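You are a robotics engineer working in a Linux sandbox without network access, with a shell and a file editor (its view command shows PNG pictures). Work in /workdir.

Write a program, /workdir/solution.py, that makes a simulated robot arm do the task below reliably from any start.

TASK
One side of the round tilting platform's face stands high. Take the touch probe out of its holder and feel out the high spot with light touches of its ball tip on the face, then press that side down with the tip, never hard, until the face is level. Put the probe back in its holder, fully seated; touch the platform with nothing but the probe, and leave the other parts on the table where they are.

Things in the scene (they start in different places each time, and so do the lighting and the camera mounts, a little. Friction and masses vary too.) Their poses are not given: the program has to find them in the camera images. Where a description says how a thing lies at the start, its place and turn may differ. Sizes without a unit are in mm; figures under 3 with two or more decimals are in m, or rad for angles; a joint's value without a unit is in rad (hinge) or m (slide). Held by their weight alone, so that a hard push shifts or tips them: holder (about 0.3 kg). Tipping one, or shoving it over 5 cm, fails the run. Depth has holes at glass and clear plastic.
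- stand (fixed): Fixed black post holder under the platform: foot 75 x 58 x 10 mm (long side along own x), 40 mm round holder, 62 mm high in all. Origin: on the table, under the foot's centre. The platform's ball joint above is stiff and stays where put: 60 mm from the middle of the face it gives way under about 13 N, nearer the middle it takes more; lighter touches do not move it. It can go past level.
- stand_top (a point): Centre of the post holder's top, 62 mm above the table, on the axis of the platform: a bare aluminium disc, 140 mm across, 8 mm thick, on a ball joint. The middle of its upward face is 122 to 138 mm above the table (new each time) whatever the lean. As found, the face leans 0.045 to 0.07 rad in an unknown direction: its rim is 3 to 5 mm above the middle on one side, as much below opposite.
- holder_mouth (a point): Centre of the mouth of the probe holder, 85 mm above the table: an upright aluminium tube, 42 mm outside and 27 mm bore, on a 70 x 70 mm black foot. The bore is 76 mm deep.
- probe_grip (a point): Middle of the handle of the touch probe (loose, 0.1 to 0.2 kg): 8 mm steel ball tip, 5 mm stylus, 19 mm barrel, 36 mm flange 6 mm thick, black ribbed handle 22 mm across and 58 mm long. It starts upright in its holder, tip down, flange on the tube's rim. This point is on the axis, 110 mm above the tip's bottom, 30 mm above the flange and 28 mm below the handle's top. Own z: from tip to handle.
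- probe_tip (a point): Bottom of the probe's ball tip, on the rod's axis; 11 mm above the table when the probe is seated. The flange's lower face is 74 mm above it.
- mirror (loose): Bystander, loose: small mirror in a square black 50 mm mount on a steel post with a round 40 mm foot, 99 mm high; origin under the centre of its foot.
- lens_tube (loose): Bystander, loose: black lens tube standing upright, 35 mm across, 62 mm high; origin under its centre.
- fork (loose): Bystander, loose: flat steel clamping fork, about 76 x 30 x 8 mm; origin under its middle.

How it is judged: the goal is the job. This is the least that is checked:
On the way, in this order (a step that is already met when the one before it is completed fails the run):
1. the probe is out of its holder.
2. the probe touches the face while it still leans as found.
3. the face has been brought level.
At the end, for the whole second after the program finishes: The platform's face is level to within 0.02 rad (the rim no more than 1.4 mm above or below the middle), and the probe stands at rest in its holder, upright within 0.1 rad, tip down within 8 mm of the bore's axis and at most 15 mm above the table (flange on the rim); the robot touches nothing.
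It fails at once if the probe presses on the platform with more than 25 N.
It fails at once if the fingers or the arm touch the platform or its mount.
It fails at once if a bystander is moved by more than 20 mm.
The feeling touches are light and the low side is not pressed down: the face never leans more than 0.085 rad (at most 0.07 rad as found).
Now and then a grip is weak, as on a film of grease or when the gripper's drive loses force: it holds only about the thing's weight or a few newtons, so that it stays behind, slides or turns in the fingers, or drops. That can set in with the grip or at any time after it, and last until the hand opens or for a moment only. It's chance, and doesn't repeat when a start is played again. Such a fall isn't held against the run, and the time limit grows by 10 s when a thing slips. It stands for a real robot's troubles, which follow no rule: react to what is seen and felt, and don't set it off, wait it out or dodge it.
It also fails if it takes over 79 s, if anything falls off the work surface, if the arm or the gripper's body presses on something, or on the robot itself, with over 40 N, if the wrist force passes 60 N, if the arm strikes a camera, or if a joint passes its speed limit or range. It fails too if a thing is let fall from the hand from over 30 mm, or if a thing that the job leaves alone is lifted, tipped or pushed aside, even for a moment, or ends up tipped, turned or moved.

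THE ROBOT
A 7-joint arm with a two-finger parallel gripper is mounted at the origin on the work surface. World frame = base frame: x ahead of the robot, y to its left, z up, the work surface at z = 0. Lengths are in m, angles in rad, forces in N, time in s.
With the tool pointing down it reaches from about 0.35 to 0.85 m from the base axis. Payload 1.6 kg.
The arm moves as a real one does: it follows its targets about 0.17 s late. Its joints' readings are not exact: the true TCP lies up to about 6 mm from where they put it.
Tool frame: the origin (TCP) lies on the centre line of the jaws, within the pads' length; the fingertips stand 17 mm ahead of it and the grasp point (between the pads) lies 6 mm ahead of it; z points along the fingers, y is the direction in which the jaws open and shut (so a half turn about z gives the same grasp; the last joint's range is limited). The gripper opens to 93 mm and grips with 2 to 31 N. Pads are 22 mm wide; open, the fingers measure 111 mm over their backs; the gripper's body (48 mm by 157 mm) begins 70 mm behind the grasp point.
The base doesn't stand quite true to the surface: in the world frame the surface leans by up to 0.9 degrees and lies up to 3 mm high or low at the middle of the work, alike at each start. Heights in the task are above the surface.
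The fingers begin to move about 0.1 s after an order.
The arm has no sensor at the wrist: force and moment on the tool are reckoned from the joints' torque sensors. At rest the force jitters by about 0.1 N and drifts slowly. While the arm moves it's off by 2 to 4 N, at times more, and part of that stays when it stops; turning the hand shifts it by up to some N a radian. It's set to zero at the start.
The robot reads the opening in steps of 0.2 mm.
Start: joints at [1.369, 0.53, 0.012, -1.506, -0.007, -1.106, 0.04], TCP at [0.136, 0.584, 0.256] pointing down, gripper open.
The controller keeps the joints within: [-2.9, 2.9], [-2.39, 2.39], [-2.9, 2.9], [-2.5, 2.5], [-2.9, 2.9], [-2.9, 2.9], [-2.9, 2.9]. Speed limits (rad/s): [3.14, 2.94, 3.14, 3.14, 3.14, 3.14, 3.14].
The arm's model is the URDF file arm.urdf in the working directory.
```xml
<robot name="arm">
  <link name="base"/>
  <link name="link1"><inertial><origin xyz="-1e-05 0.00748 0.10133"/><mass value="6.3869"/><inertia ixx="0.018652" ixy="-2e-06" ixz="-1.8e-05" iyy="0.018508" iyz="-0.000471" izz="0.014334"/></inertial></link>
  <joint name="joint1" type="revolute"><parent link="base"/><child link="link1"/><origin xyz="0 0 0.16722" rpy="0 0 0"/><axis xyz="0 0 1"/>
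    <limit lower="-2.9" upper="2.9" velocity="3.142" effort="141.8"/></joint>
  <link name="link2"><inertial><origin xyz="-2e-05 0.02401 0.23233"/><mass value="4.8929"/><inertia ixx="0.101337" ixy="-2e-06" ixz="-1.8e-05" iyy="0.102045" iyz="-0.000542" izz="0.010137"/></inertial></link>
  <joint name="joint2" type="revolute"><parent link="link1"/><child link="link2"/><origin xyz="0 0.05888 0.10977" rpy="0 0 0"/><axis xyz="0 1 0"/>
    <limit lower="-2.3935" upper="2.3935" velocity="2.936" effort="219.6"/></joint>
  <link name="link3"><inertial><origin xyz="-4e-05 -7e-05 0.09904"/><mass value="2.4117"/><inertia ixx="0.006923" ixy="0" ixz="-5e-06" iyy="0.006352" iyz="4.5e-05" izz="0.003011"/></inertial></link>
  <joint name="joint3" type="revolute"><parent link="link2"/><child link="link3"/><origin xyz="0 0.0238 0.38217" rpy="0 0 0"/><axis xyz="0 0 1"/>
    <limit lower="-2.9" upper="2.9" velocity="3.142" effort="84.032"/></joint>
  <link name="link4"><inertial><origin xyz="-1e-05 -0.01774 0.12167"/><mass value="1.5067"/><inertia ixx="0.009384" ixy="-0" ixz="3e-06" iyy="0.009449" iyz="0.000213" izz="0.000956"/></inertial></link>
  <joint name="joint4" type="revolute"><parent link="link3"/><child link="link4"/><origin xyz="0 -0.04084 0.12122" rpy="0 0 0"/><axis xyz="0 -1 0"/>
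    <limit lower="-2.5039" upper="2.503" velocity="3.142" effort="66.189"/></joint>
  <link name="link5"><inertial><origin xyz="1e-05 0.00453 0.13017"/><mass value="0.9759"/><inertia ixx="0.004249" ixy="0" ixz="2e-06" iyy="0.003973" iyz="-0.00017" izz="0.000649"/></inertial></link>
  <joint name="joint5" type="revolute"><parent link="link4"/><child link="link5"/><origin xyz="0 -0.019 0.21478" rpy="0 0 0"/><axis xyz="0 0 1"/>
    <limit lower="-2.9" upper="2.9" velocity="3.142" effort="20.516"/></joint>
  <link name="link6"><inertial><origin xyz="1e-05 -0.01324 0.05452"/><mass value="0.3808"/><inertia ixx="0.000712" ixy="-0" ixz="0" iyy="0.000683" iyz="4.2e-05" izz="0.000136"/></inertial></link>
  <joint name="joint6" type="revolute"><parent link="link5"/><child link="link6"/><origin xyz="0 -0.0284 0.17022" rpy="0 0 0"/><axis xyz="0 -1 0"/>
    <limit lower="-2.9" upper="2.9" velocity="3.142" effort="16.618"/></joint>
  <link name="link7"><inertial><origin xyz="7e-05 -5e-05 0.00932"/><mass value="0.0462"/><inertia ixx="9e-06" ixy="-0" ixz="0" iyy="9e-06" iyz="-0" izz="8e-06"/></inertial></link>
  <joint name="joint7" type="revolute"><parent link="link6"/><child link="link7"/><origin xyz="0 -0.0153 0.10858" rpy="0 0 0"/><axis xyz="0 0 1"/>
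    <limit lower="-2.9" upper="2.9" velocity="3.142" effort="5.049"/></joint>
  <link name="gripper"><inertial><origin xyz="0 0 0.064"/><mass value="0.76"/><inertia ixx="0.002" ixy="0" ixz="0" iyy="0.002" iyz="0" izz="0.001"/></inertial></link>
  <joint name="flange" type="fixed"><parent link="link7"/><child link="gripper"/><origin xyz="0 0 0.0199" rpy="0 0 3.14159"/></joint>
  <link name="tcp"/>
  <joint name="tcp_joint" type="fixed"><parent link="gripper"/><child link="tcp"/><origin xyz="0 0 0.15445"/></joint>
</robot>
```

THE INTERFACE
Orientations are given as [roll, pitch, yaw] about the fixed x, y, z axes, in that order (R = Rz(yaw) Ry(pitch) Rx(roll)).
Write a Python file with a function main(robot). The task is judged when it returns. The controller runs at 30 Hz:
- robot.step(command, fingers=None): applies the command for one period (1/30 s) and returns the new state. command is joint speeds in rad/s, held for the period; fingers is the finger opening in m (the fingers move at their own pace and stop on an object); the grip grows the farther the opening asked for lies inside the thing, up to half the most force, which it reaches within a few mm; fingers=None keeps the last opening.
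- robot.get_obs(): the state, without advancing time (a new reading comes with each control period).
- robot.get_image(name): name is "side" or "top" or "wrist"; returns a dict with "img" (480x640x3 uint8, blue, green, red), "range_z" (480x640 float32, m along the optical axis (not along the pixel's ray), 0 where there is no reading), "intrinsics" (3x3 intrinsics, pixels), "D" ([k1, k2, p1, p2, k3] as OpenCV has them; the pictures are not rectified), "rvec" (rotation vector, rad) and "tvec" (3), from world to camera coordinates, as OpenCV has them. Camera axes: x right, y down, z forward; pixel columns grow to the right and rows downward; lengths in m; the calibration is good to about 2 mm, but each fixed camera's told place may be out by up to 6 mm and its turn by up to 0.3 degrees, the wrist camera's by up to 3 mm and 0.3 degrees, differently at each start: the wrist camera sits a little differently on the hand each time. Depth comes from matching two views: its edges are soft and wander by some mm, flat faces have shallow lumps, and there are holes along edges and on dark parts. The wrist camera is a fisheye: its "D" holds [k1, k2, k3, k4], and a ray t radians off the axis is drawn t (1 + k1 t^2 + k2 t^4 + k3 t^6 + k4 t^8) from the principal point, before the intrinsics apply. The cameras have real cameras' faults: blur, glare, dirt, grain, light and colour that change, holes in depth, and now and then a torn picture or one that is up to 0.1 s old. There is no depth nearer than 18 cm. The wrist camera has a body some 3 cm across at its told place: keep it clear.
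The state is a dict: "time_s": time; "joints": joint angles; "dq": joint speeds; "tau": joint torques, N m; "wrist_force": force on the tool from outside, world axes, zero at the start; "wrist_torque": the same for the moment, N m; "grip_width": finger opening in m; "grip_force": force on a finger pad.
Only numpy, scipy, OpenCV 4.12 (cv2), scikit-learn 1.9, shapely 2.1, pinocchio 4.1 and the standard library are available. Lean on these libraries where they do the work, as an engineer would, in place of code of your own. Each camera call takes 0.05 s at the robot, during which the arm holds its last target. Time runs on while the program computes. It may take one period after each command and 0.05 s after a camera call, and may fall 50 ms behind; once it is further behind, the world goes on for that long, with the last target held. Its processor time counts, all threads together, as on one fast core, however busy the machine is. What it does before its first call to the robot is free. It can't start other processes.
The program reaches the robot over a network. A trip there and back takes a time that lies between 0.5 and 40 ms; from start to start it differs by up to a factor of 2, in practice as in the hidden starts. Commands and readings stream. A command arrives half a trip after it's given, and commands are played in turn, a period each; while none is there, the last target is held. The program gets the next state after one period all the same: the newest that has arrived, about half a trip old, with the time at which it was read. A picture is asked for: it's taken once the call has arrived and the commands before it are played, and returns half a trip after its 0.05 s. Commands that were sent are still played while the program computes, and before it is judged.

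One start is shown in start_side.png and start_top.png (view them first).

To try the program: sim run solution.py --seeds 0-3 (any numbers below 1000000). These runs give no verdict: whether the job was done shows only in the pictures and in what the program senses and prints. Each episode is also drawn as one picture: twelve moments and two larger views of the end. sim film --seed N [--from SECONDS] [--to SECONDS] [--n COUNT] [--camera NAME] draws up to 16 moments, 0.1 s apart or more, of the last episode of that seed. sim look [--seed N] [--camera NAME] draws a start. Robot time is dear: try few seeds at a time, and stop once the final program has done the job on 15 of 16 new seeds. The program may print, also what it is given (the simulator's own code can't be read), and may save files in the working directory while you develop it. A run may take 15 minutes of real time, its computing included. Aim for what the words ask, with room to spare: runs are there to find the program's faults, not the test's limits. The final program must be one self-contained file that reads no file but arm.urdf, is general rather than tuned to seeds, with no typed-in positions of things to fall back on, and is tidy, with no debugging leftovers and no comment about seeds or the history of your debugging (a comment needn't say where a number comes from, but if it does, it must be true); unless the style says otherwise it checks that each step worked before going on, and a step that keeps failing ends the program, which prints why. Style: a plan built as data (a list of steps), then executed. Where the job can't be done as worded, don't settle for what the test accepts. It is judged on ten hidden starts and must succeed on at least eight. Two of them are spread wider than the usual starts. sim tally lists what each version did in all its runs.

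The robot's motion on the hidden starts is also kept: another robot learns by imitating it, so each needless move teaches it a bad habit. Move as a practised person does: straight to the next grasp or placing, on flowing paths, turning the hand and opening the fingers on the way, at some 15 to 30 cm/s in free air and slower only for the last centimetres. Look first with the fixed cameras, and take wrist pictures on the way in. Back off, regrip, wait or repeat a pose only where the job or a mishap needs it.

View /workdir/start_side.png

View /workdir/start_top.png

```bash
cd /workdir; ls -la; sim --help; cat arm.urdf | head -50; nproc; python3 -c "import matplotlib; print(matplotlib.__version__)"
```

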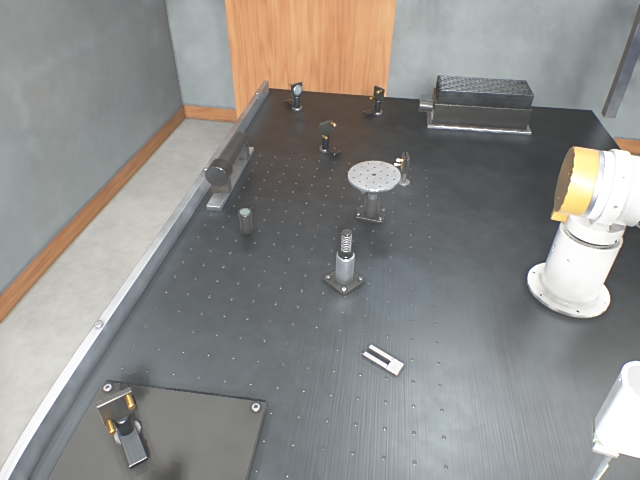

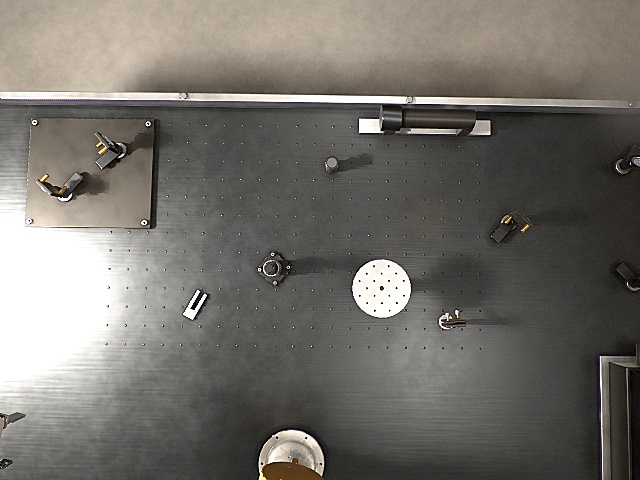

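```text
total 760
drwxr-xr-x  3 agent agent   4096 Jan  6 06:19 .
drwxr-xr-x 23 root  root    4096 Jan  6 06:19 ..
-rw-r--r--  1 agent agent   3467 Jan  1  1970 arm.urdf
drwxr-xr-x  2 agent agent   4096 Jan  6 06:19 pics
-rw-r--r--  1 agent agent 301607 Jan  1  1970 start_side.png
-rw-r--r--  1 agent agent 458137 Jan  1  1970 start_top.png
usage: sim [-h] {run,look,film,tally} ...

positional arguments:
  {run,look,film,tally}

options:
  -h, --help            show this help message and exit
<robot name="arm">
  <link name="base"/>
  <link name="link1"><inertial><origin xyz="-1e-05 0.00748 0.10133"/><mass value="6.3869"/><inertia ixx="0.018652" ixy="-2e-06" ixz="-1.8e-05" iyy="0.018508" iyz="-0.000471" izz="0.014334"/></inertial></link>
  <joint name="joint1" type="revolute"><parent link="base"/><child link="link1"/><origin xyz="0 0 0.16722" rpy="0 0 0"/><axis xyz="0 0 1"/>
    <limit lower="-2.9" upper="2.9" velocity="3.142" effort="141.8"/></joint>
  <link name="link2"><inertial><origin xyz="-2e-05 0.02401 0.23233"/><mass value="4.8929"/><inertia ixx="0.101337" ixy="-2e-06" ixz="-1.8e-05" iyy="0.102045" iyz="-0.000542" izz="0.010137"/></inertial></link>
  <joint name="joint2" type="revolute"><parent link="link1"/><child link="link2"/><origin xyz="0 0.05888 0.10977" rpy="0 0 0"/><axis xyz="0 1 0"/>
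    <limit lower="-2.3935" upper="2.3935" velocity="2.936" effort="219.6"/></joint>
  <link name="link3"><inertial><origin xyz="-4e-05 -7e-05 0.09904"/><mass value="2.4117"/><inertia ixx="0.006923" ixy="0" ixz="-5e-06" iyy="0.006352" iyz="4.5e-05" izz="0.003011"/></inertial></link>
  <joint name="joint3" type="revolute"><parent link="link2"/><child link="link3"/><origin xyz="0 0.0238 0.38217" rpy="0 0 0"/><axis xyz="0 0 1"/>
    <limit lower="-2.9" upper="2.9" velocity="3.142" effort="84.032"/></joint>
  <link name="link4"><inertial><origin xyz="-1e-05 -0.01774 0.12167"/><mass value="1.5067"/><inertia ixx="0.009384" ixy="-0" ixz="3e-06" iyy="0.009449" iyz="0.000213" izz="0.000956"/></inertial></link>
  <joint name="joint4" type="revolute"><parent link="link3"/><child link="link4"/><origin xyz="0 -0.04084 0.12122" rpy="0 0 0"/><axis xyz="0 -1 0"/>
    <limit lower="-2.5039" upper="2.503" velocity="3.142" effort="66.189"/></joint>
  <link name="link5"><inertial><origin xyz="1e-05 0.00453 0.13017"/><mass value="0.9759"/><inertia ixx="0.004249" ixy="0" ixz="2e-06" iyy="0.003973" iyz="-0.00017" izz="0.000649"/></inertial></link>
  <joint name="joint5" type="revolute"><parent link="link4"/><child link="link5"/><origin xyz="0 -0.019 0.21478" rpy="0 0 0"/><axis xyz="0 0 1"/>
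    <limit lower="-2.9" upper="2.9" velocity="3.142" effort="20.516"/></joint>
  <link name="link6"><inertial><origin xyz="1e-05 -0.01324 0.05452"/><mass value="0.3808"/><inertia ixx="0.000712" ixy="-0" ixz="0" iyy="0.000683" iyz="4.2e-05" izz="0.000136"/></inertial></link>
  <joint name="joint6" type="revolute"><parent link="link5"/><child link="link6"/><origin xyz="0 -0.0284 0.17022" rpy="0 0 0"/><axis xyz="0 -1 0"/>
    <limit lower="-2.9" upper="2.9" velocity="3.142" effort="16.618"/></joint>
  <link name="link7"><inertial><origin xyz="7e-05 -5e-05 0.00932"/><mass value="0.0462"/><inertia ixx="9e-06" ixy="-0" ixz="0" iyy="9e-06" iyz="-0" izz="8e-06"/></inertial></link>
  <joint name="joint7" type="revolute"><parent link="link6"/><child link="link7"/><origin xyz="0 -0.0153 0.10858" rpy="0 0 0"/><axis xyz="0 0 1"/>
    <limit lower="-2.9" upper="2.9" velocity="3.142" effort="5.049"/></joint>
  <link name="gripper"><inertial><origin xyz="0 0 0.064"/><mass value="0.76"/><inertia ixx="0.002" ixy="0" ixz="0" iyy="0.002" iyz="0" izz="0.001"/></inertial></link>
  <joint name="flange" type="fixed"><parent link="link7"/><child link="gripper"/><origin xyz="0 0 0.0199" rpy="0 0 3.14159"/></joint>
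  <link name="tcp"/>
  <joint name="tcp_joint" type="fixed"><parent link="gripper"/><child link="tcp"/><origin xyz="0 0 0.15445"/></joint>
</robot>4
Traceback (most recent call last):
  File "<string>", line 1, in <module>
    import matplotlib; print(matplotlib.__version__)
    ^^^^^^^^^^^^^^^^^
ModuleNotFoundError: No module named 'matplotlib'
```

```bash
cd /workdir; sim run --help; sim look --help; sim film --help; sim tally; ls pics
mkdir -p dev data; cat > dev/grab.py <<'E'
import numpy as np, pickle, time, os
def main(robot):
    o=robot.get_obs(); print(o)
    d={'obs':o}
    for n in ['top','side','wrist']:
        d[n]=[robot.get_image(n) for _ in range(2)]
        print(n,{k:v for k,v in d[n][0].items() if k not in('img','range_z')}, robot.get_obs()['time_s'])
    i=0
    while os.path.exists(f'data/g{i}.pkl'): i+=1
    pickle.dump(d,open(f'data/g{i}.pkl','wb')); print(i)
E
sim run dev/grab.py --seeds 0-5; ls data pics
```

```text
usage: sim run [-h] [--seeds SEEDS] [--film] program

positional arguments:
  program

options:
  -h, --help     show this help message and exit
  --seeds SEEDS
  --film
usage: sim look [-h] [--seed SEED] [--camera CAMERA]

options:
  -h, --help       show this help message and exit
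  --seed SEED
  --camera CAMERA
usage: sim film [-h] [--seed SEED] [--from START] [--to STOP] [--n N]
                [--camera CAMERA]

options:
  -h, --help       show this help message and exit
  --seed SEED
  --from START
  --to STOP
  --n N
  --camera CAMERA
no runs yet
seed 0: ran (1.67 s)
  peaks (forces smoothed over 0.04 s; joint_speed as a share of its limit): {'wrist_N': 0.02, 'joint_speed': 0.0}
  printed:
    {'time_s': 0.0, 'joints': array([ 1.36919367,  0.53067268,  0.01186898, -1.50616686, -0.00658543,
           -1.10613462,  0.04040398]), 'dq': array([-2.58351787e-03, -1.10884979e-03, -1.58893111e-03,  2.80984009e-06,
            1.05477012e-03,  3.90978833e-03,  6.00344555e-04]), 'tau': array([ 1.02707168e-01, -2.90132328e+01, -1.16643165e+00,  8.63751619e+00,
           -4.13765655e-01,  1.87943927e-02,  2.40481456e-02]), 'wrist_force': array([0., 0., 0.]), 'wrist_torque': array([-0.00150088, -0.00097082, -0.00225756]), 'grip_force': 0.0, 'grip_width': 0.093294}
    top {'intrinsics': array([[463.70666667,   0.        , 321.42      ],
           [  0.        , 463.87333333, 239.59333333],
           [  0.        ,   0.        ,   1.        ]]), 'D': array([ 8.700e-03, -5.664e-02, -3.500e-04,  8.000e-05,  3.764e-02]), 'rvec': array([ 2.17105895, -2.18544761,  0.12547933]), 'tvec': array([-0.06440312,  0.59195077,  1.17828966])} 0.125
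    side {'intrinsics': array([[474.3,   0. , 326.2],
           [  0. , 474.3, 212.1],
           [  0. ,   0. ,   1. ]]), 'D': array([ 0.16, -0.22,  0.  ,  0.  ,  0.  ]), 'rvec': array([ 0.24018284, -2.71280056,  1.42866802]), 'tvec': array([0.56518692, 0.17639882, 1.06812617])} 0.2417
    wrist {'intrinsics': array([[213.91,   0.  , 319.01],
           [  0.  , 214.27, 244.18],
           [  0.  ,   0.  ,   1.  ]]), 'D': array([-0.0185 , -0.00688,  0.00147, -0.0001 ]), 'rvec': array([-2.84448682,  0.32701641,  0.04612818]), 'tvec': array([-0.02460399,  0.54120325,  0.56014458])} 0.3667
    1
seed 1: ran (1.64 s)
  peaks (forces smoothed over 0.04 s; joint_speed as a share of its limit): {'wrist_N': 0.02, 'joint_speed': 0.0}
  printed:
    {'time_s': 0.0, 'joints': array([ 1.36919625,  0.53067505,  0.01186538, -1.50616943, -0.0065847 ,
           -1.1061278 ,  0.04039888]), 'dq': array([-0.00220322, -0.00014304,  0.00337275,  0.00225261,  0.00138122,
            0.00193576,  0.00134541]), 'tau': array([ 1.06213005e-01, -2.89871460e+01, -1.15389080e+00,  8.66856956e+00,
           -3.90527901e-01,  2.88135360e-02,  2.36396971e-02]), 'wrist_force': array([0., 0., 0.]), 'wrist_torque': array([ 0.00222778, -0.00509706,  0.00150802]), 'grip_force': 0.0, 'grip_width': 0.093294}
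    top {'intrinsics': array([[463.70666667,   0.        , 321.42      ],
           [  0.        , 463.87333333, 239.59333333],
           [  0.        ,   0.        ,   1.        ]]), 'D': array([ 8.700e-03, -5.664e-02, -3.500e-04,  8.000e-05,  3.764e-02]), 'rvec': array([ 2.14987716, -2.19226661,  0.1310168 ]), 'tvec': array([-0.04204181,  0.58848526,  1.19554779])} 0.1167
    side {'intrinsics': array([[474.3,   0. , 326.2],
           [  0. , 474.3, 212.1],
           [  0. ,   0. ,   1. ]]), 'D': array([ 0.16, -0.22,  0.  ,  0.  ,  0.  ]), 'rvec': array([ 0.17650738, -2.70898238,  1.40824307]), 'tvec': array([0.57052636, 0.14589694, 1.09128713])} 0.225
    wrist {'intrinsics': array([[213.91,   0.  , 319.01],
           [  0.  , 214.27, 244.18],
           [  0.  ,   0.  ,   1.  ]]), 'D': array([-0.0185 , -0.00688,  0.00147, -0.0001 ]), 'rvec': array([-2.8444872 ,  0.32701623,  0.0461283 ]), 'tvec': array([-0.02460284,  0.54120337,  0.56014506])} 0.3417
    3
seed 2: ran (1.65 s)
  peaks (forces smoothed over 0.04 s; joint_speed as a share of its limit): {'wrist_N': 0.02, 'joint_speed': 0.0}
  printed:
    {'time_s': 0.0, 'joints': array([ 1.36919973,  0.53067514,  0.01186704, -1.5061671 , -0.00658751,
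           -1.10612573,  0.04040059]), 'dq': array([ 0.00163827,  0.00089458,  0.00212338, -0.00189313,  0.00106018,
            0.0006088 ,  0.00054151]), 'tau': array([ 1.02236553e-01, -2.90110907e+01, -1.19287952e+00,  8.63723165e+00,
           -4.06618909e-01,  2.05648639e-02, -4.16880912e-03]), 'wrist_force': array([0., 0., 0.]), 'wrist_torque': array([ 0.00056106,  0.00292708, -0.0015942 ]), 'grip_force': 0.0, 'grip_width': 0.093294}
    top {'intrinsics': array([[463.70666667,   0.        , 321.42      ],
           [  0.        , 463.87333333, 239.59333333],
           [  0.        ,   0.        ,   1.        ]]), 'D': array([ 8.700e-03, -5.664e-02, -3.500e-04,  8.000e-05,  3.764e-02]), 'rvec': array([ 2.20442324, -2.16837202,  0.15638775]), 'tvec': array([-0.0775709 ,  0.59279099,  1.20099382])} 0.1167
    side {'intrinsics': array([[474.3,   0. , 326.2],
           [  0. , 474.3, 212.1],
           [  0. ,   0. ,   1. ]]), 'D': array([ 0.16, -0.22,  0.  ,  0.  ,  0.  ]), 'rvec': array([ 0.23830258, -2.7100624 ,  1.40360643]), 'tvec': array([0.57932245, 0.17680617, 1.09920641])} 0.2333
    wrist {'intrinsics': array([[213.91,   0.  , 319.01],
           [  0.  , 214.27, 244.18],
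           [  0.  ,   0.  ,   1.  ]]), 'D': array([-0.0185 , -0.00688,  0.00147, -0.0001 ]), 'rvec': array([-2.8444872 ,  0.32701623,  0.0461283 ]), 'tvec': array([-0.02459868,  0.54120261,  0.56014415])} 0.35
    2
seed 3: ran (1.65 s)
  peaks (forces smoothed over 0.04 s; joint_speed as a share of its limit): {'wrist_N': 0.02, 'joint_speed': 0.0}
  printed:
    {'time_s': 0.0, 'joints': array([ 1.36919722,  0.53067467,  0.01186446, -1.50616739, -0.00658123,
           -1.10612916,  0.04040141]), 'dq': array([ 2.80778319e-04,  1.40784750e-03,  5.16479626e-05, -1.28762279e-03,
           -1.99775950e-04, -1.62062647e-03,  2.02372735e-04]), 'tau': array([  0.12872141, -28.99995078,  -1.17925991,   8.61340784,
            -0.40729712,   0.03570627,   0.02908412]), 'wrist_force': array([0., 0., 0.]), 'wrist_torque': array([-0.00148269, -0.0020612 , -0.00315194]), 'grip_force': 0.0, 'grip_width': 0.093294}
    top {'intrinsics': array([[463.70666667,   0.        , 321.42      ],
           [  0.        , 463.87333333, 239.59333333],
           [  0.        ,   0.        ,   1.        ]]), 'D': array([ 8.700e-03, -5.664e-02, -3.500e-04,  8.000e-05,  3.764e-02]), 'rvec': array([ 2.21176961, -2.16019659,  0.08535106]), 'tvec': array([-0.05530706,  0.56914547,  1.22029943])} 0.1167
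    side {'intrinsics': array([[474.3,   0. , 326.2],
           [  0. , 474.3, 212.1],
           [  0. ,   0. ,   1. ]]), 'D': array([ 0.16, -0.22,  0.  ,  0.  ,  0.  ]), 'rvec': array([ 0.22418321, -2.68742424,  1.46377666]), 'tvec': array([0.55078121, 0.18671832, 1.08539645])} 0.2333
    wrist {'intrinsics': array([[213.91,   0.  , 319.01],
           [  0.  , 214.27, 244.18],
           [  0.  ,   0.  ,   1.  ]]), 'D': array([-0.0185 , -0.00688,  0.00147, -0.0001 ]), 'rvec': array([-2.8444872 ,  0.32701623,  0.0461283 ]), 'tvec': array([-0.02460213,  0.54120325,  0.56014496])} 0.35
    0
seed 4: ran (1.67 s)
  peaks (forces smoothed over 0.04 s; joint_speed as a share of its limit): {'wrist_N': 0.02, 'joint_speed': 0.0}
  printed:
    {'time_s': 0.0, 'joints': array([ 1.36919686,  0.53067516,  0.01186631, -1.50616532, -0.00658416,
           -1.10612933,  0.04039581]), 'dq': array([-0.0007348 , -0.00118666, -0.00062906,  0.00061615,  0.00079765,
           -0.00055921,  0.00019563]), 'tau': array([ 1.11598239e-01, -2.90322029e+01, -1.18879286e+00,  8.64201565e+00,
           -4.19164307e-01,  5.49075517e-02, -1.04883233e-02]), 'wrist_force': array([0., 0., 0.]), 'wrist_torque': array([ 0.00585446, -0.00420492,  0.00628702]), 'grip_force': 0.0, 'grip_width': 0.093294}
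    top {'intrinsics': array([[463.70666667,   0.        , 321.42      ],
           [  0.        , 463.87333333, 239.59333333],
           [  0.        ,   0.        ,   1.        ]]), 'D': array([ 8.700e-03, -5.664e-02, -3.500e-04,  8.000e-05,  3.764e-02]), 'rvec': array([ 2.17623068, -2.15026714,  0.11921359]), 'tvec': array([-0.05507641,  0.59210519,  1.19785675])} 0.125
    side {'intrinsics': array([[474.3,   0. , 326.2],
           [  0. , 474.3, 212.1],
           [  0. ,   0. ,   1. ]]), 'D': array([ 0.16, -0.22,  0.  ,  0.  ,  0.  ]), 'rvec': array([ 0.16844535, -2.74298733,  1.40876777]), 'tvec': array([0.54952998, 0.1665378 , 1.0945256 ])} 0.25
    wrist {'intrinsics': array([[213.91,   0.  , 319.01],
           [  0.  , 214.27, 244.18],
           [  0.  ,   0.  ,   1.  ]]), 'D': array([-0.0185 , -0.00688,  0.00147, -0.0001 ]), 'rvec': array([-2.84448682,  0.32701641,  0.04612818]), 'tvec': array([-0.02460408,  0.54120337,  0.5601455 ])} 0.3667
    4
seed 5: ran (1.66 s)
  peaks (forces smoothed over 0.04 s; joint_speed as a share of its limit): {'wrist_N': 0.02, 'joint_speed': 0.0}
  printed:
    {'time_s': 0.0, 'joints': array([ 1.36919742,  0.53067242,  0.01186564, -1.50617133, -0.00658367,
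           -1.10613257,  0.04039503]), 'dq': array([-1.25845953e-03, -2.33707364e-03,  1.35569632e-03, -3.77309033e-05,
            9.46548950e-04, -3.31826170e-03, -1.31218143e-03]), 'tau': array([ 1.22478961e-01, -2.90385389e+01, -1.16488393e+00,  8.60140026e+00,
           -4.23871725e-01,  1.40862596e-02,  3.46937576e-02]), 'wrist_force': array([0., 0., 0.]), 'wrist_torque': array([-0.00049477,  0.00132434,  0.00212293]), 'grip_force': 0.0, 'grip_width': 0.093294}
    top {'intrinsics': array([[463.70666667,   0.        , 321.42      ],
           [  0.        , 463.87333333, 239.59333333],
           [  0.        ,   0.        ,   1.        ]]), 'D': array([ 8.700e-03, -5.664e-02, -3.500e-04,  8.000e-05,  3.764e-02]), 'rvec': array([ 2.17175541, -2.20421603,  0.13808789]), 'tvec': array([-0.05689019,  0.58022449,  1.19304861])} 0.1167
    side {'intrinsics': array([[474.3,   0. , 326.2],
           [  0. , 474.3, 212.1],
           [  0. ,   0. ,   1. ]]), 'D': array([ 0.16, -0.22,  0.  ,  0.  ,  0.  ]), 'rvec': array([ 0.18375095, -2.68963066,  1.42412735]), 'tvec': array([0.56421115, 0.16850938, 1.08580375])} 0.2417
    wrist {'intrinsics': array([[213.91,   0.  , 319.01],
           [  0.  , 214.27, 244.18],
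           [  0.  ,   0.  ,   1.  ]]), 'D': array([-0.0185 , -0.00688,  0.00147, -0.0001 ]), 'rvec': array([-2.84448711,  0.32701598,  0.04612826]), 'tvec': array([-0.02459933,  0.54120262,  0.56014387])} 0.3583
    5
6 run
data:
g0.pkl
g1.pkl
g2.pkl
g3.pkl
g4.pkl
g5.pkl

pics:
```

```bash
cd /workdir; cat > dev/v1.py <<'E'
import numpy as np, pickle, cv2, pinocchio as pin
np.set_printoptions(precision=4,suppress=True)
m=pin.buildModelFromUrdf('arm.urdf'); dd=m.createData()
rows=[]
for i in range(6):
    d=pickle.load(open(f'data/g{i}.pkl','rb'))
    r=[]
    for n in ['top','side','wrist']:
        c=d[n][0]; r.append(c['img'])
        R=cv2.Rodrigues(c['rvec'])[0]; C=-R.T@c['tvec']
        if i<2: print(n,C)
    rows.append(np.hstack(r))
    if i==0:
        pin.framesForwardKinematics(m,dd,d['obs']['joints']); T=dd.oMf[m.getFrameId('tcp')]
        print(T); print('cam in tool',T.rotation.T@(C-T.translation)); print(T.rotation.T@R.T)
        z=[cv2.applyColorMap(np.clip((d[n][0]['range_z']-a)/(b-a)*255,0,255).astype('u1'),cv2.COLORMAP_TURBO) for n,a,b in[('top',.95,1.3),('side',.6,1.6),('wrist',.15,.6)]]
        cv2.imwrite('pics/d.png',np.vstack([rows[0],np.hstack(z)]))
cv2.imwrite('pics/a.png',np.vstack(rows[1:4]));cv2.imwrite('pics/b.png',np.vstack(rows[4:]))
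E
python3 dev/v1.py
```

View /workdir/pics/d.png

View /workdir/pics/a.png

```text
top [ 0.4791 -0.0373  1.2591]
side [0.4157 0.8897 0.7429]
wrist [0.1771 0.6517 0.3889]
  R =
    0.226816     0.973937 -0.000373753
    0.973937    -0.226817  -0.00129164
 -0.00134275 -7.10476e-05    -0.999999
  p = 0.135976 0.584102 0.254863

cam in tool [ 0.075   0.0247 -0.1341]
[[-0.0001 -0.9615 -0.2749]
 [ 1.     -0.0001 -0.    ]
 [-0.     -0.2749  0.9615]]
top [ 0.4722 -0.0484  1.2319]
side [0.4362 0.8659 0.7426]
wrist [0.1771 0.6517 0.3889]
```

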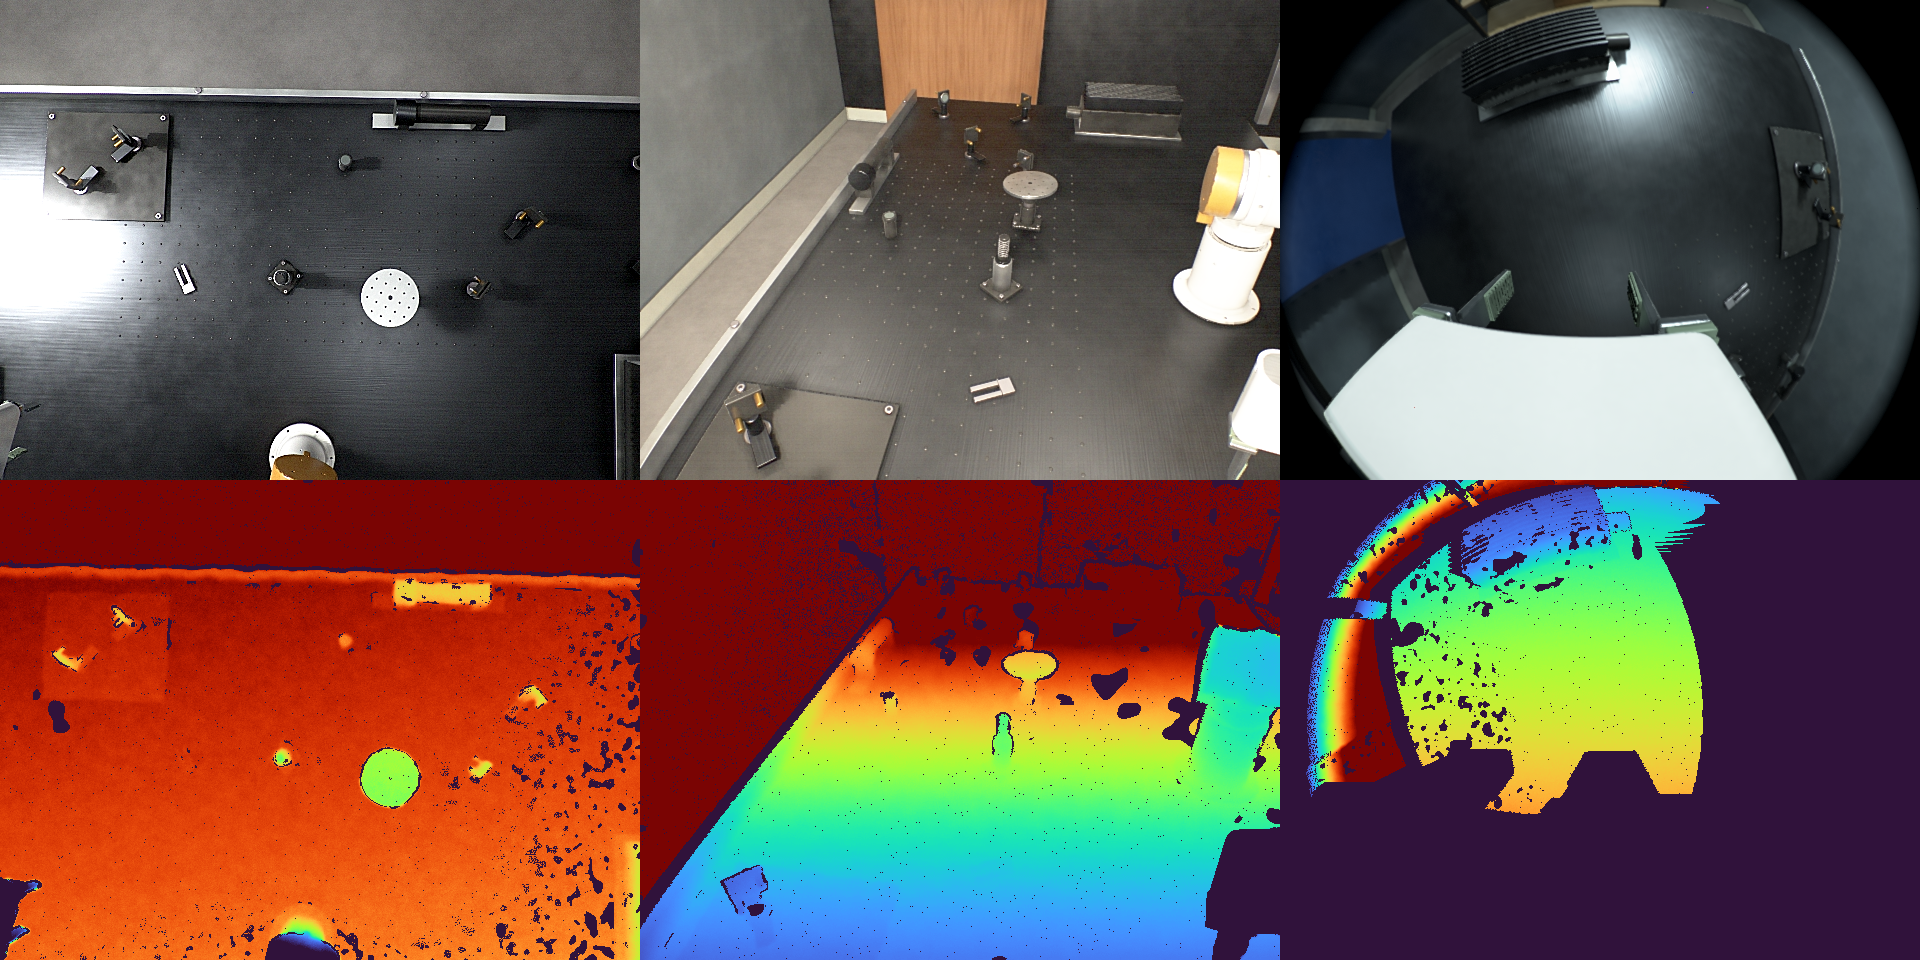

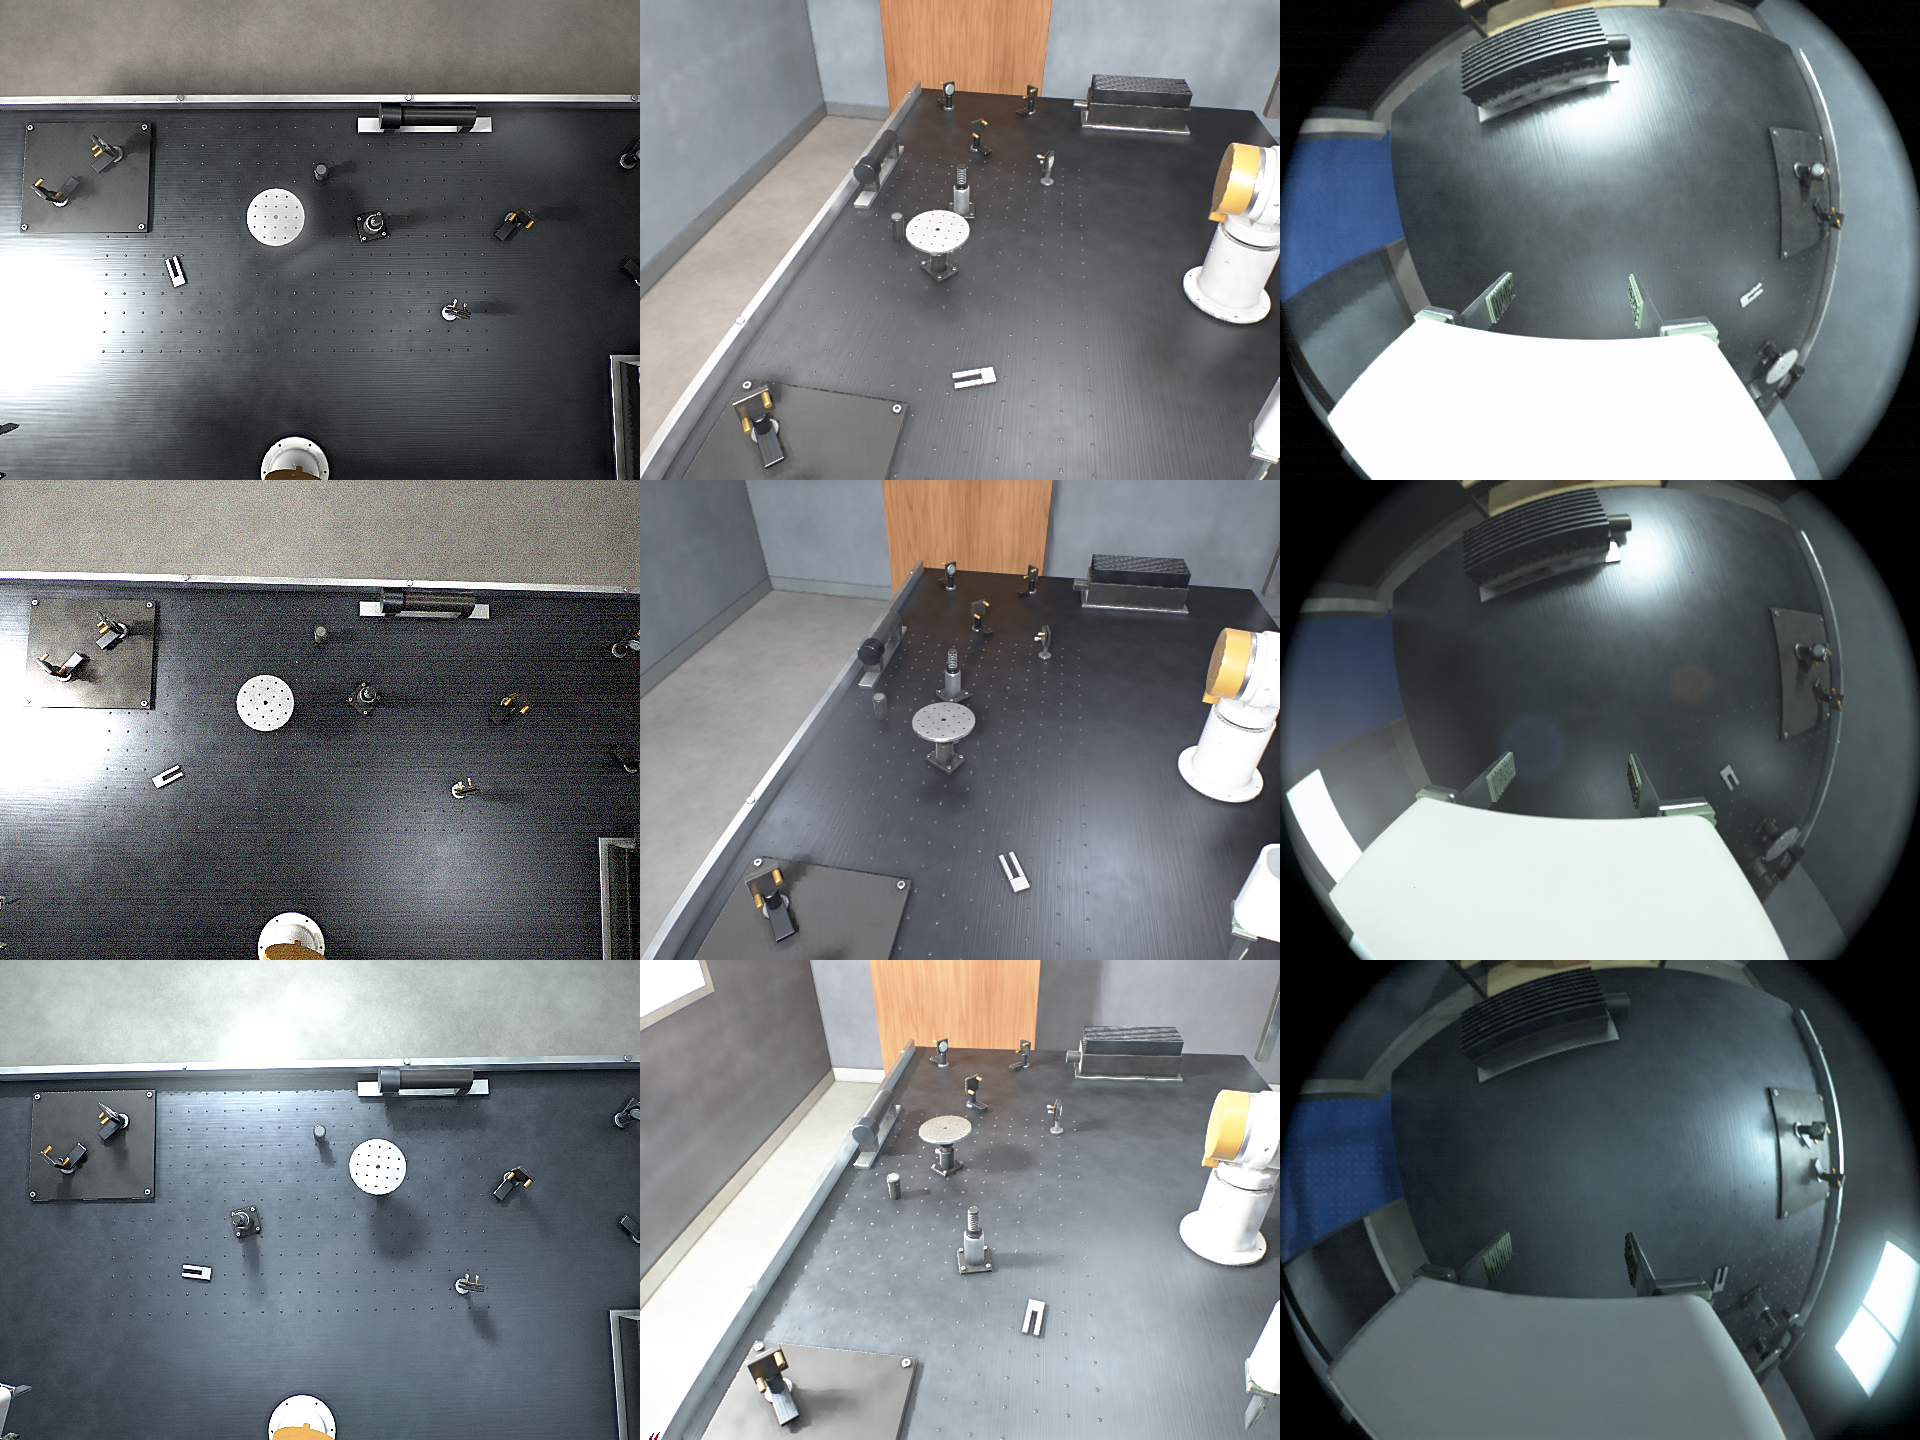

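```bash
cd /workdir; cat > dev/v2.py <<'E'
import numpy as np, pickle, cv2
np.set_printoptions(precision=4,suppress=True,linewidth=150)
def cloud(c,fish=False):
    v,u=np.mgrid[:480,:640]; px=np.stack([u,v],-1).reshape(-1,1,2).astype('f4')
    n=(cv2.fisheye.undistortPoints(px,c['intrinsics'],c['D']) if fish else cv2.undistortPoints(px,c['intrinsics'],c['D'])).reshape(-1,2)
    z=c['range_z'].ravel(); P=np.c_[n*z[:,None],z]; R=cv2.Rodrigues(c['rvec'])[0]
    return ((P-c['tvec'])@R), z>0
rows=[]
for i in range(6):
    d=pickle.load(open(f'data/g{i}.pkl','rb')); r=[]
    for n in ['top','side','wrist']:
      for k in range(2):
        P,ok=cloud(d[n][k],n=='wrist')
        s=ok&(P[:,0]>.25)&(P[:,0]<.8)&(abs(P[:,1])<.35)&(abs(P[:,2])<.03) if n!='wrist' else ok&(abs(P[:,2])<.03)&(np.hypot(P[:,0]-.15,P[:,1]-.6)<.25)
        Q=P[s]; A=np.c_[Q[:,0]-.55,Q[:,1],np.ones(len(Q))]; w=np.ones(len(Q),bool)
        for t in(.02,.008,.005,.004):
            co=np.linalg.lstsq(A[w],Q[w,2],rcond=None)[0]; e=Q[:,2]-A@co; w=abs(e)<t
        print(i,n,co,e[w].std().round(4))
      if n=='wrist':continue
      h=P[:,2]-np.c_[P[:,0]-.55,P[:,1],np.ones(len(P))]@co
      im=np.zeros((300,450),'f4'); s=ok&(P[:,0]>.25)&(P[:,0]<.85)&(abs(P[:,1])<.45)
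      np.maximum.at(im,(((.85-P[s,0])*500).astype(int),((.45-P[s,1])*500).astype(int)),h[s].astype('f4')+.01)
      r.append(cv2.applyColorMap(np.clip(im/.17*255,0,255).astype('u1'),cv2.COLORMAP_TURBO))
    rows.append(np.hstack(r))
cv2.imwrite('pics/a.png',np.hstack([np.vstack(rows[:3]),np.vstack(rows[3:])]))
E
python3 dev/v2.py
```

View /workdir/pics/a.png

```text
0 top [ 0.0047 -0.0167  0.0012] 0.0021
0 top [ 0.0041 -0.0175  0.0012] 0.0021
0 side [ 0.0063 -0.0194  0.0019] 0.0018
0 side [ 0.0067 -0.0192  0.0021] 0.0018
0 wrist [-0.0002 -0.0077 -0.0026] 0.001
0 wrist [-0.0003 -0.0076 -0.0027] 0.001
1 top [ 0.0046 -0.0126  0.0026] 0.0021
1 top [ 0.0038 -0.012   0.0027] 0.0021
1 side [ 0.0013 -0.0103 -0.0066] 0.0018
1 side [ 0.0006 -0.0108 -0.0065] 0.0018
1 wrist [-0.0019 -0.0065 -0.0024] 0.001
1 wrist [-0.0018 -0.0068 -0.0022] 0.001
2 top [ 0.0072 -0.0134  0.0024] 0.0021
2 top [ 0.0078 -0.013   0.0023] 0.0021
2 side [ 0.0108 -0.012  -0.0039] 0.0019
2 side [ 0.0104 -0.0114 -0.0041] 0.0019
2 wrist [ 0.0045 -0.007  -0.0012] 0.001
2 wrist [ 0.0047 -0.007  -0.0011] 0.001
3 top [ 0.0032 -0.0093 -0.0009] 0.0021
3 top [ 0.0041 -0.0089 -0.0008] 0.0021
3 side [ 0.0038 -0.0138 -0.0042] 0.0018
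3 side [ 0.0032 -0.0138 -0.0042] 0.0018
3 wrist [ 0.0008 -0.0075 -0.0017] 0.001
3 wrist [ 0.0008 -0.0076 -0.0017] 0.001
4 top [ 0.0033 -0.0135 -0.0014] 0.0021
4 top [ 0.003  -0.0131 -0.0014] 0.0021
4 side [ 0.0022 -0.011  -0.0079] 0.0018
4 side [ 0.0022 -0.0106 -0.0081] 0.0018
4 wrist [ 0.001  -0.0079 -0.0044] 0.001
4 wrist [ 0.0011 -0.0078 -0.0044] 0.001
5 top [ 0.0054 -0.0129 -0.0075] 0.0021
5 top [ 0.0048 -0.0128 -0.0076] 0.0021
5 side [ 0.007  -0.0112 -0.006 ] 0.0018
5 side [ 0.0062 -0.0115 -0.006 ] 0.0018
5 wrist [ 0.0027 -0.0066 -0.0039] 0.001
5 wrist [ 0.0026 -0.0065 -0.0039] 0.001
```

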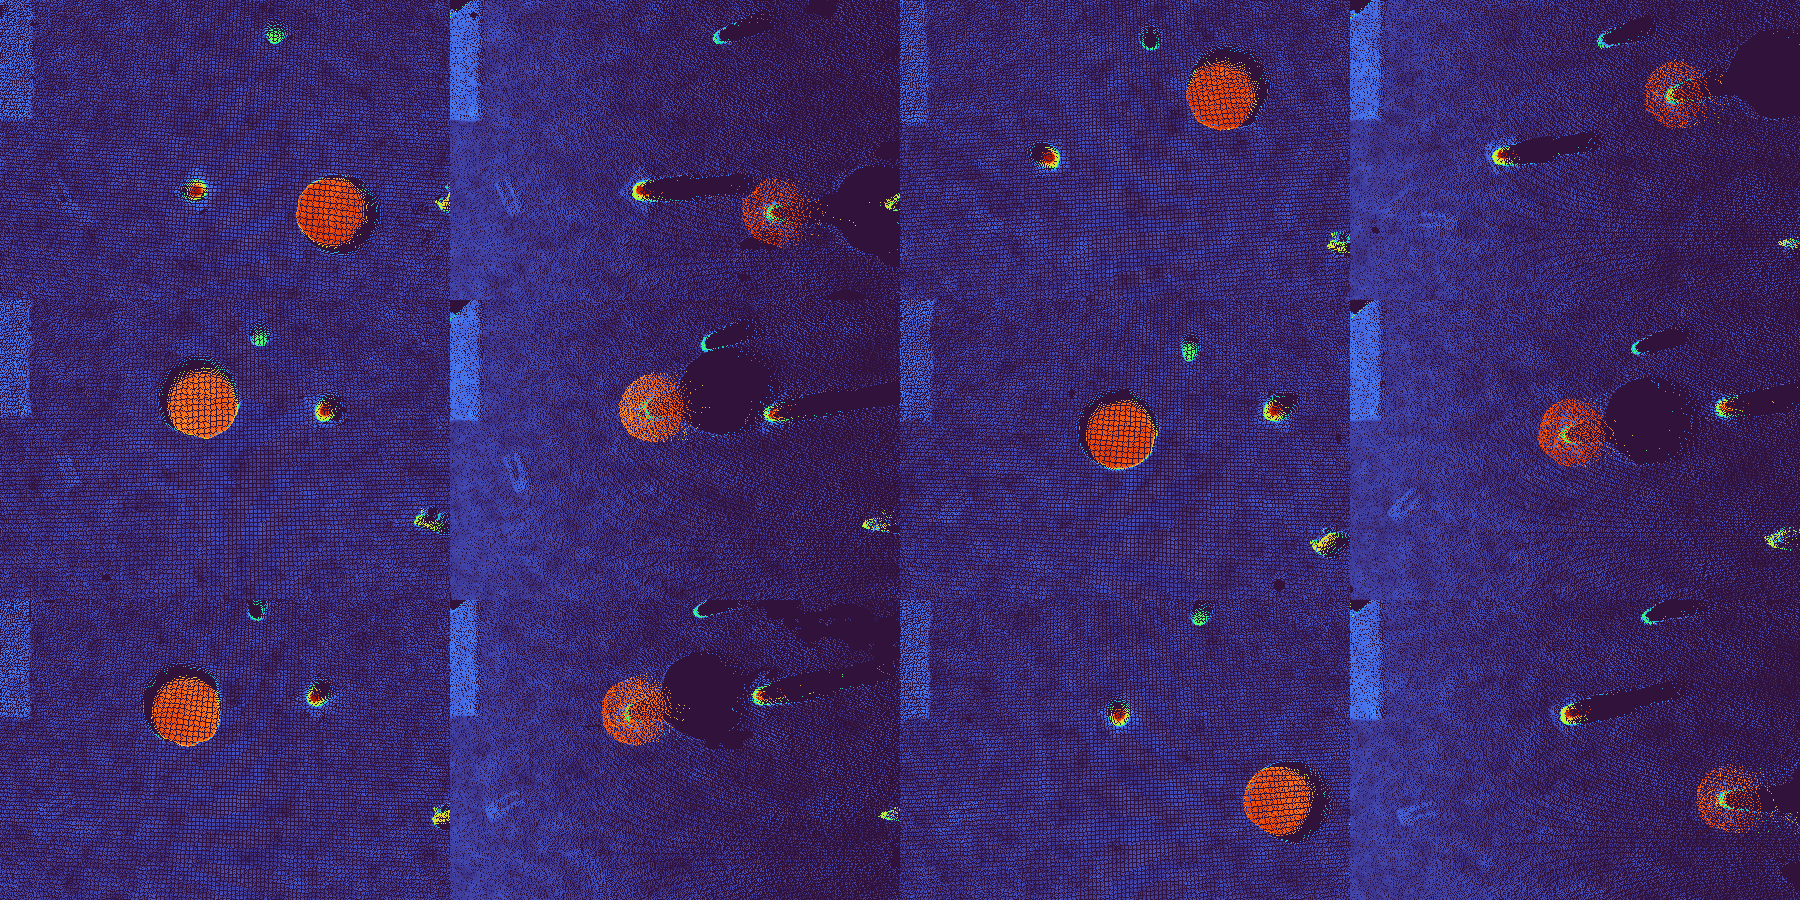

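```bash
cd /workdir; cat > dev/lib.py <<'E'
import numpy as np, cv2, pinocchio as pin, pickle, os
from scipy import ndimage
DT=1/30
_r={}
def cloud(c,fish=False):
    key=c['intrinsics'].tobytes()
    if key not in _r:
        v,u=np.mgrid[:480,:640]; px=np.stack([u,v],-1).reshape(-1,1,2).astype('f4')
        _r[key]=(cv2.fisheye.undistortPoints(px,c['intrinsics'],c['D']) if fish else cv2.undistortPoints(px,c['intrinsics'],c['D'])).reshape(-1,2)
    n=_r[key]; z=c['range_z'].ravel(); ok=z>0; P=np.c_[n*z[:,None],z][ok]; R=cv2.Rodrigues(c['rvec'])[0]
    return (P-c['tvec'])@R
def plane(P):
    Q=P[(P[:,0]>.25)&(P[:,0]<.8)&(abs(P[:,1])<.35)&(abs(P[:,2])<.03)][::5]
    A=np.c_[Q[:,:2],np.ones(len(Q))]; w=np.ones(len(Q),bool)
    for t in(.01,.005,.004,.004):
        co=np.linalg.lstsq(A[w],Q[w,2],rcond=None)[0]; w=abs(Q[:,2]-A@co)<t
    return co
class Arm:
    def __init__(s,robot):
        s.m=pin.buildModelFromUrdf('arm.urdf'); s.d=s.m.createData(); s.f=s.m.getFrameId('tcp')
        s.r=robot; s.o=robot.get_obs(); s.q=s.o['joints'].copy(); s.q0=s.q.copy(); s.log=[]; s.tag=''
        T=s.fk(s.q); s.p=T.translation.copy(); s.R=T.rotation.copy()
    def fk(s,q):
        pin.framesForwardKinematics(s.m,s.d,q); return s.d.oMf[s.f].copy()
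    def step(s,p,R,fingers=None):
        q=s.q.copy()
        for i in range(3):
            T=s.fk(q); e=np.r_[p-T.translation,pin.log3(R@T.rotation.T)]
            J=pin.computeFrameJacobian(s.m,s.d,q,s.f,pin.LOCAL_WORLD_ALIGNED)
            W=np.array([1,1,.02,1,1,1,1]);q+=W*(J.T@np.linalg.solve((J*W)@J.T+1e-8*np.eye(6),e))
        v=np.clip((q-s.q)/DT,-2,2); s.q+=v*DT; s.p=np.array(p); s.R=R
        s.o=s.r.step(v,fingers); s.x=s.fk(s.o['joints']).translation
        s.log.append(dict(s.o,p=s.p.copy(),x=s.x.copy(),tag=s.tag,q=s.q.copy()))
    def move(s,p,R=None,v=.2,fingers=None,T=None):
        p0,R0=s.p.copy(),s.R.copy(); R=R0 if R is None else R; w=pin.log3(R@R0.T)
        n=int((T or max(.4,np.linalg.norm(p-p0)/v*1.5))/DT)
        for i in range(1,n+1):
            u=i/n; u=u**3*(10-15*u+6*u*u); s.step(p0+(p-p0)*u,pin.exp3(w*u)@R0,fingers)
    def wait(s,t,fingers=None):
        for i in range(int(t/DT)): s.step(s.p,s.R,fingers)
def down(yaw,n):
    z=-n/np.linalg.norm(n); x=np.array([np.cos(yaw),np.sin(yaw),0]); x-=z*(x@z); x/=np.linalg.norm(x)
    return np.c_[x,np.cross(z,x),z]
E
cat > dev/e1.py <<'E'
exec(open('dev/lib.py').read())
def main(robot):
    a=Arm(robot); D={'pics':[]}
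    def pic(tag,n='wrist'):
        c=robot.get_image(n); D['pics'].append(dict(c,tag=tag,n=n,obs=robot.get_obs())); return c
    P=cloud(pic('0','top')); S=cloud(pic('0','side')); co=(plane(P)+plane(S))/2; n=np.r_[-co[:2],1]
    H=lambda P,co:P[:,2]-P[:,:2]@co[:2]-co[2]
    h=H(P,plane(P)); Q=P[(h>.113)&(h<.16)&(P[:,0]>.3)&(P[:,0]<.8)&(abs(P[:,1])<.35)]
    c=np.median(Q,0)
    for i in range(5): c=Q[np.linalg.norm(Q[:,:2]-c[:2],axis=1)<.08].mean(0)
    pr=np.median(Q[np.linalg.norm(Q[:,:2]-c[:2],axis=1)>.1],0)
    at=lambda xy,h:np.r_[xy[:2],xy[:2]@co[:2]+co[2]+h]
    R=down(np.arctan2(pr[1],pr[0]),n); print(c,pr,co)
    a.tag='go';a.move(at(pr,.25),R,.3,.06); a.wait(.5); pic('h250')
    a.move(at(pr,.21)); a.wait(.5); W=cloud(pic('h210'),True)
    h=H(W,co); s=(np.linalg.norm(W[:,:2]-pr[:2],axis=1)<.03)&(h>.14); p2=W[s].mean(0); print(p2,s.sum())
    a.move(at(p2,.18)); a.wait(.5); pic('h180')
    a.move(at(p2,.14)); a.wait(.5); pic('h140')
    a.move(at(p2,.118)); a.wait(.5); pic('pre')
    a.tag='close';a.wait(1.2,0.); pic('closed'); pic('closed','side');pic('closed','top')
    a.tag='lift';a.move(at(p2,.29)); a.wait(.5); pic('lifted');pic('lifted','side')
    for k,v in enumerate([.004,.008,.015]):
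        xy=c[:2]+.055*np.array([np.cos(k*2.1),np.sin(k*2.1)])
        a.tag='mv';a.move(np.r_[xy,c[2]+.107+.02]); a.wait(.3); pic('over')
        a.tag='touch%d'%k;a.move(a.p-[0,0,.003],T=.4);F=[]
        for i in range(250):
            a.step(a.p-[0,0,v*DT],a.R); F.append(a.o['wrist_force'][2])
            if i>15 and F[-1]-np.median(F[10:])>5: break
        a.wait(.5); a.move(a.p+[0,0,.012])
    a.tag='back';a.move(at(a.p,.29));a.move(at(p2,.22)); a.wait(.5); pic('back')
    D['log']=a.log;D['co']=co
    pickle.dump(D,open('data/e1_%d.pkl'%(pr[0]*1000),'wb'))
E
sim run dev/e1.py --seeds 0-1; ls data pics
```

```text
seed 0: ran (35.58 s, 0.15 s of it while the program computed)
  peaks (forces smoothed over 0.04 s; joint_speed as a share of its limit): {'wrist_N': 9.72, 'joint_speed': 0.27}
  printed:
    [0.63719299 0.04416493 0.12419791] [ 0.62726431 -0.19529392  0.14323747] [ 0.00262162 -0.01165175 -0.00332747]
    [ 0.62702377 -0.20277792  0.15466009] 443
seed 1: ran (33.65 s, 0.1 s of it while the program computed)
  peaks (forces smoothed over 0.04 s; joint_speed as a share of its limit): {'wrist_N': 10.79, 'joint_speed': 0.26}
  printed:
    [ 0.65494318 -0.19026809  0.1311305 ] [0.53416281 0.15033234 0.13412236] [ 0.00307561 -0.01159227 -0.00422495]
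    [0.5429176  0.14651725 0.14841858] 438
seed 0 drawn, picture: /workdir/pics/film_8_0.png
seed 1 drawn, picture: /workdir/pics/film_8_1.png
2 run
data:
e1_534.pkl
e1_627.pkl
g0.pkl
g1.pkl
g2.pkl
g3.pkl
g4.pkl
g5.pkl

pics:
a.png
b.png
d.png
film_8_0.png
film_8_1.png
```

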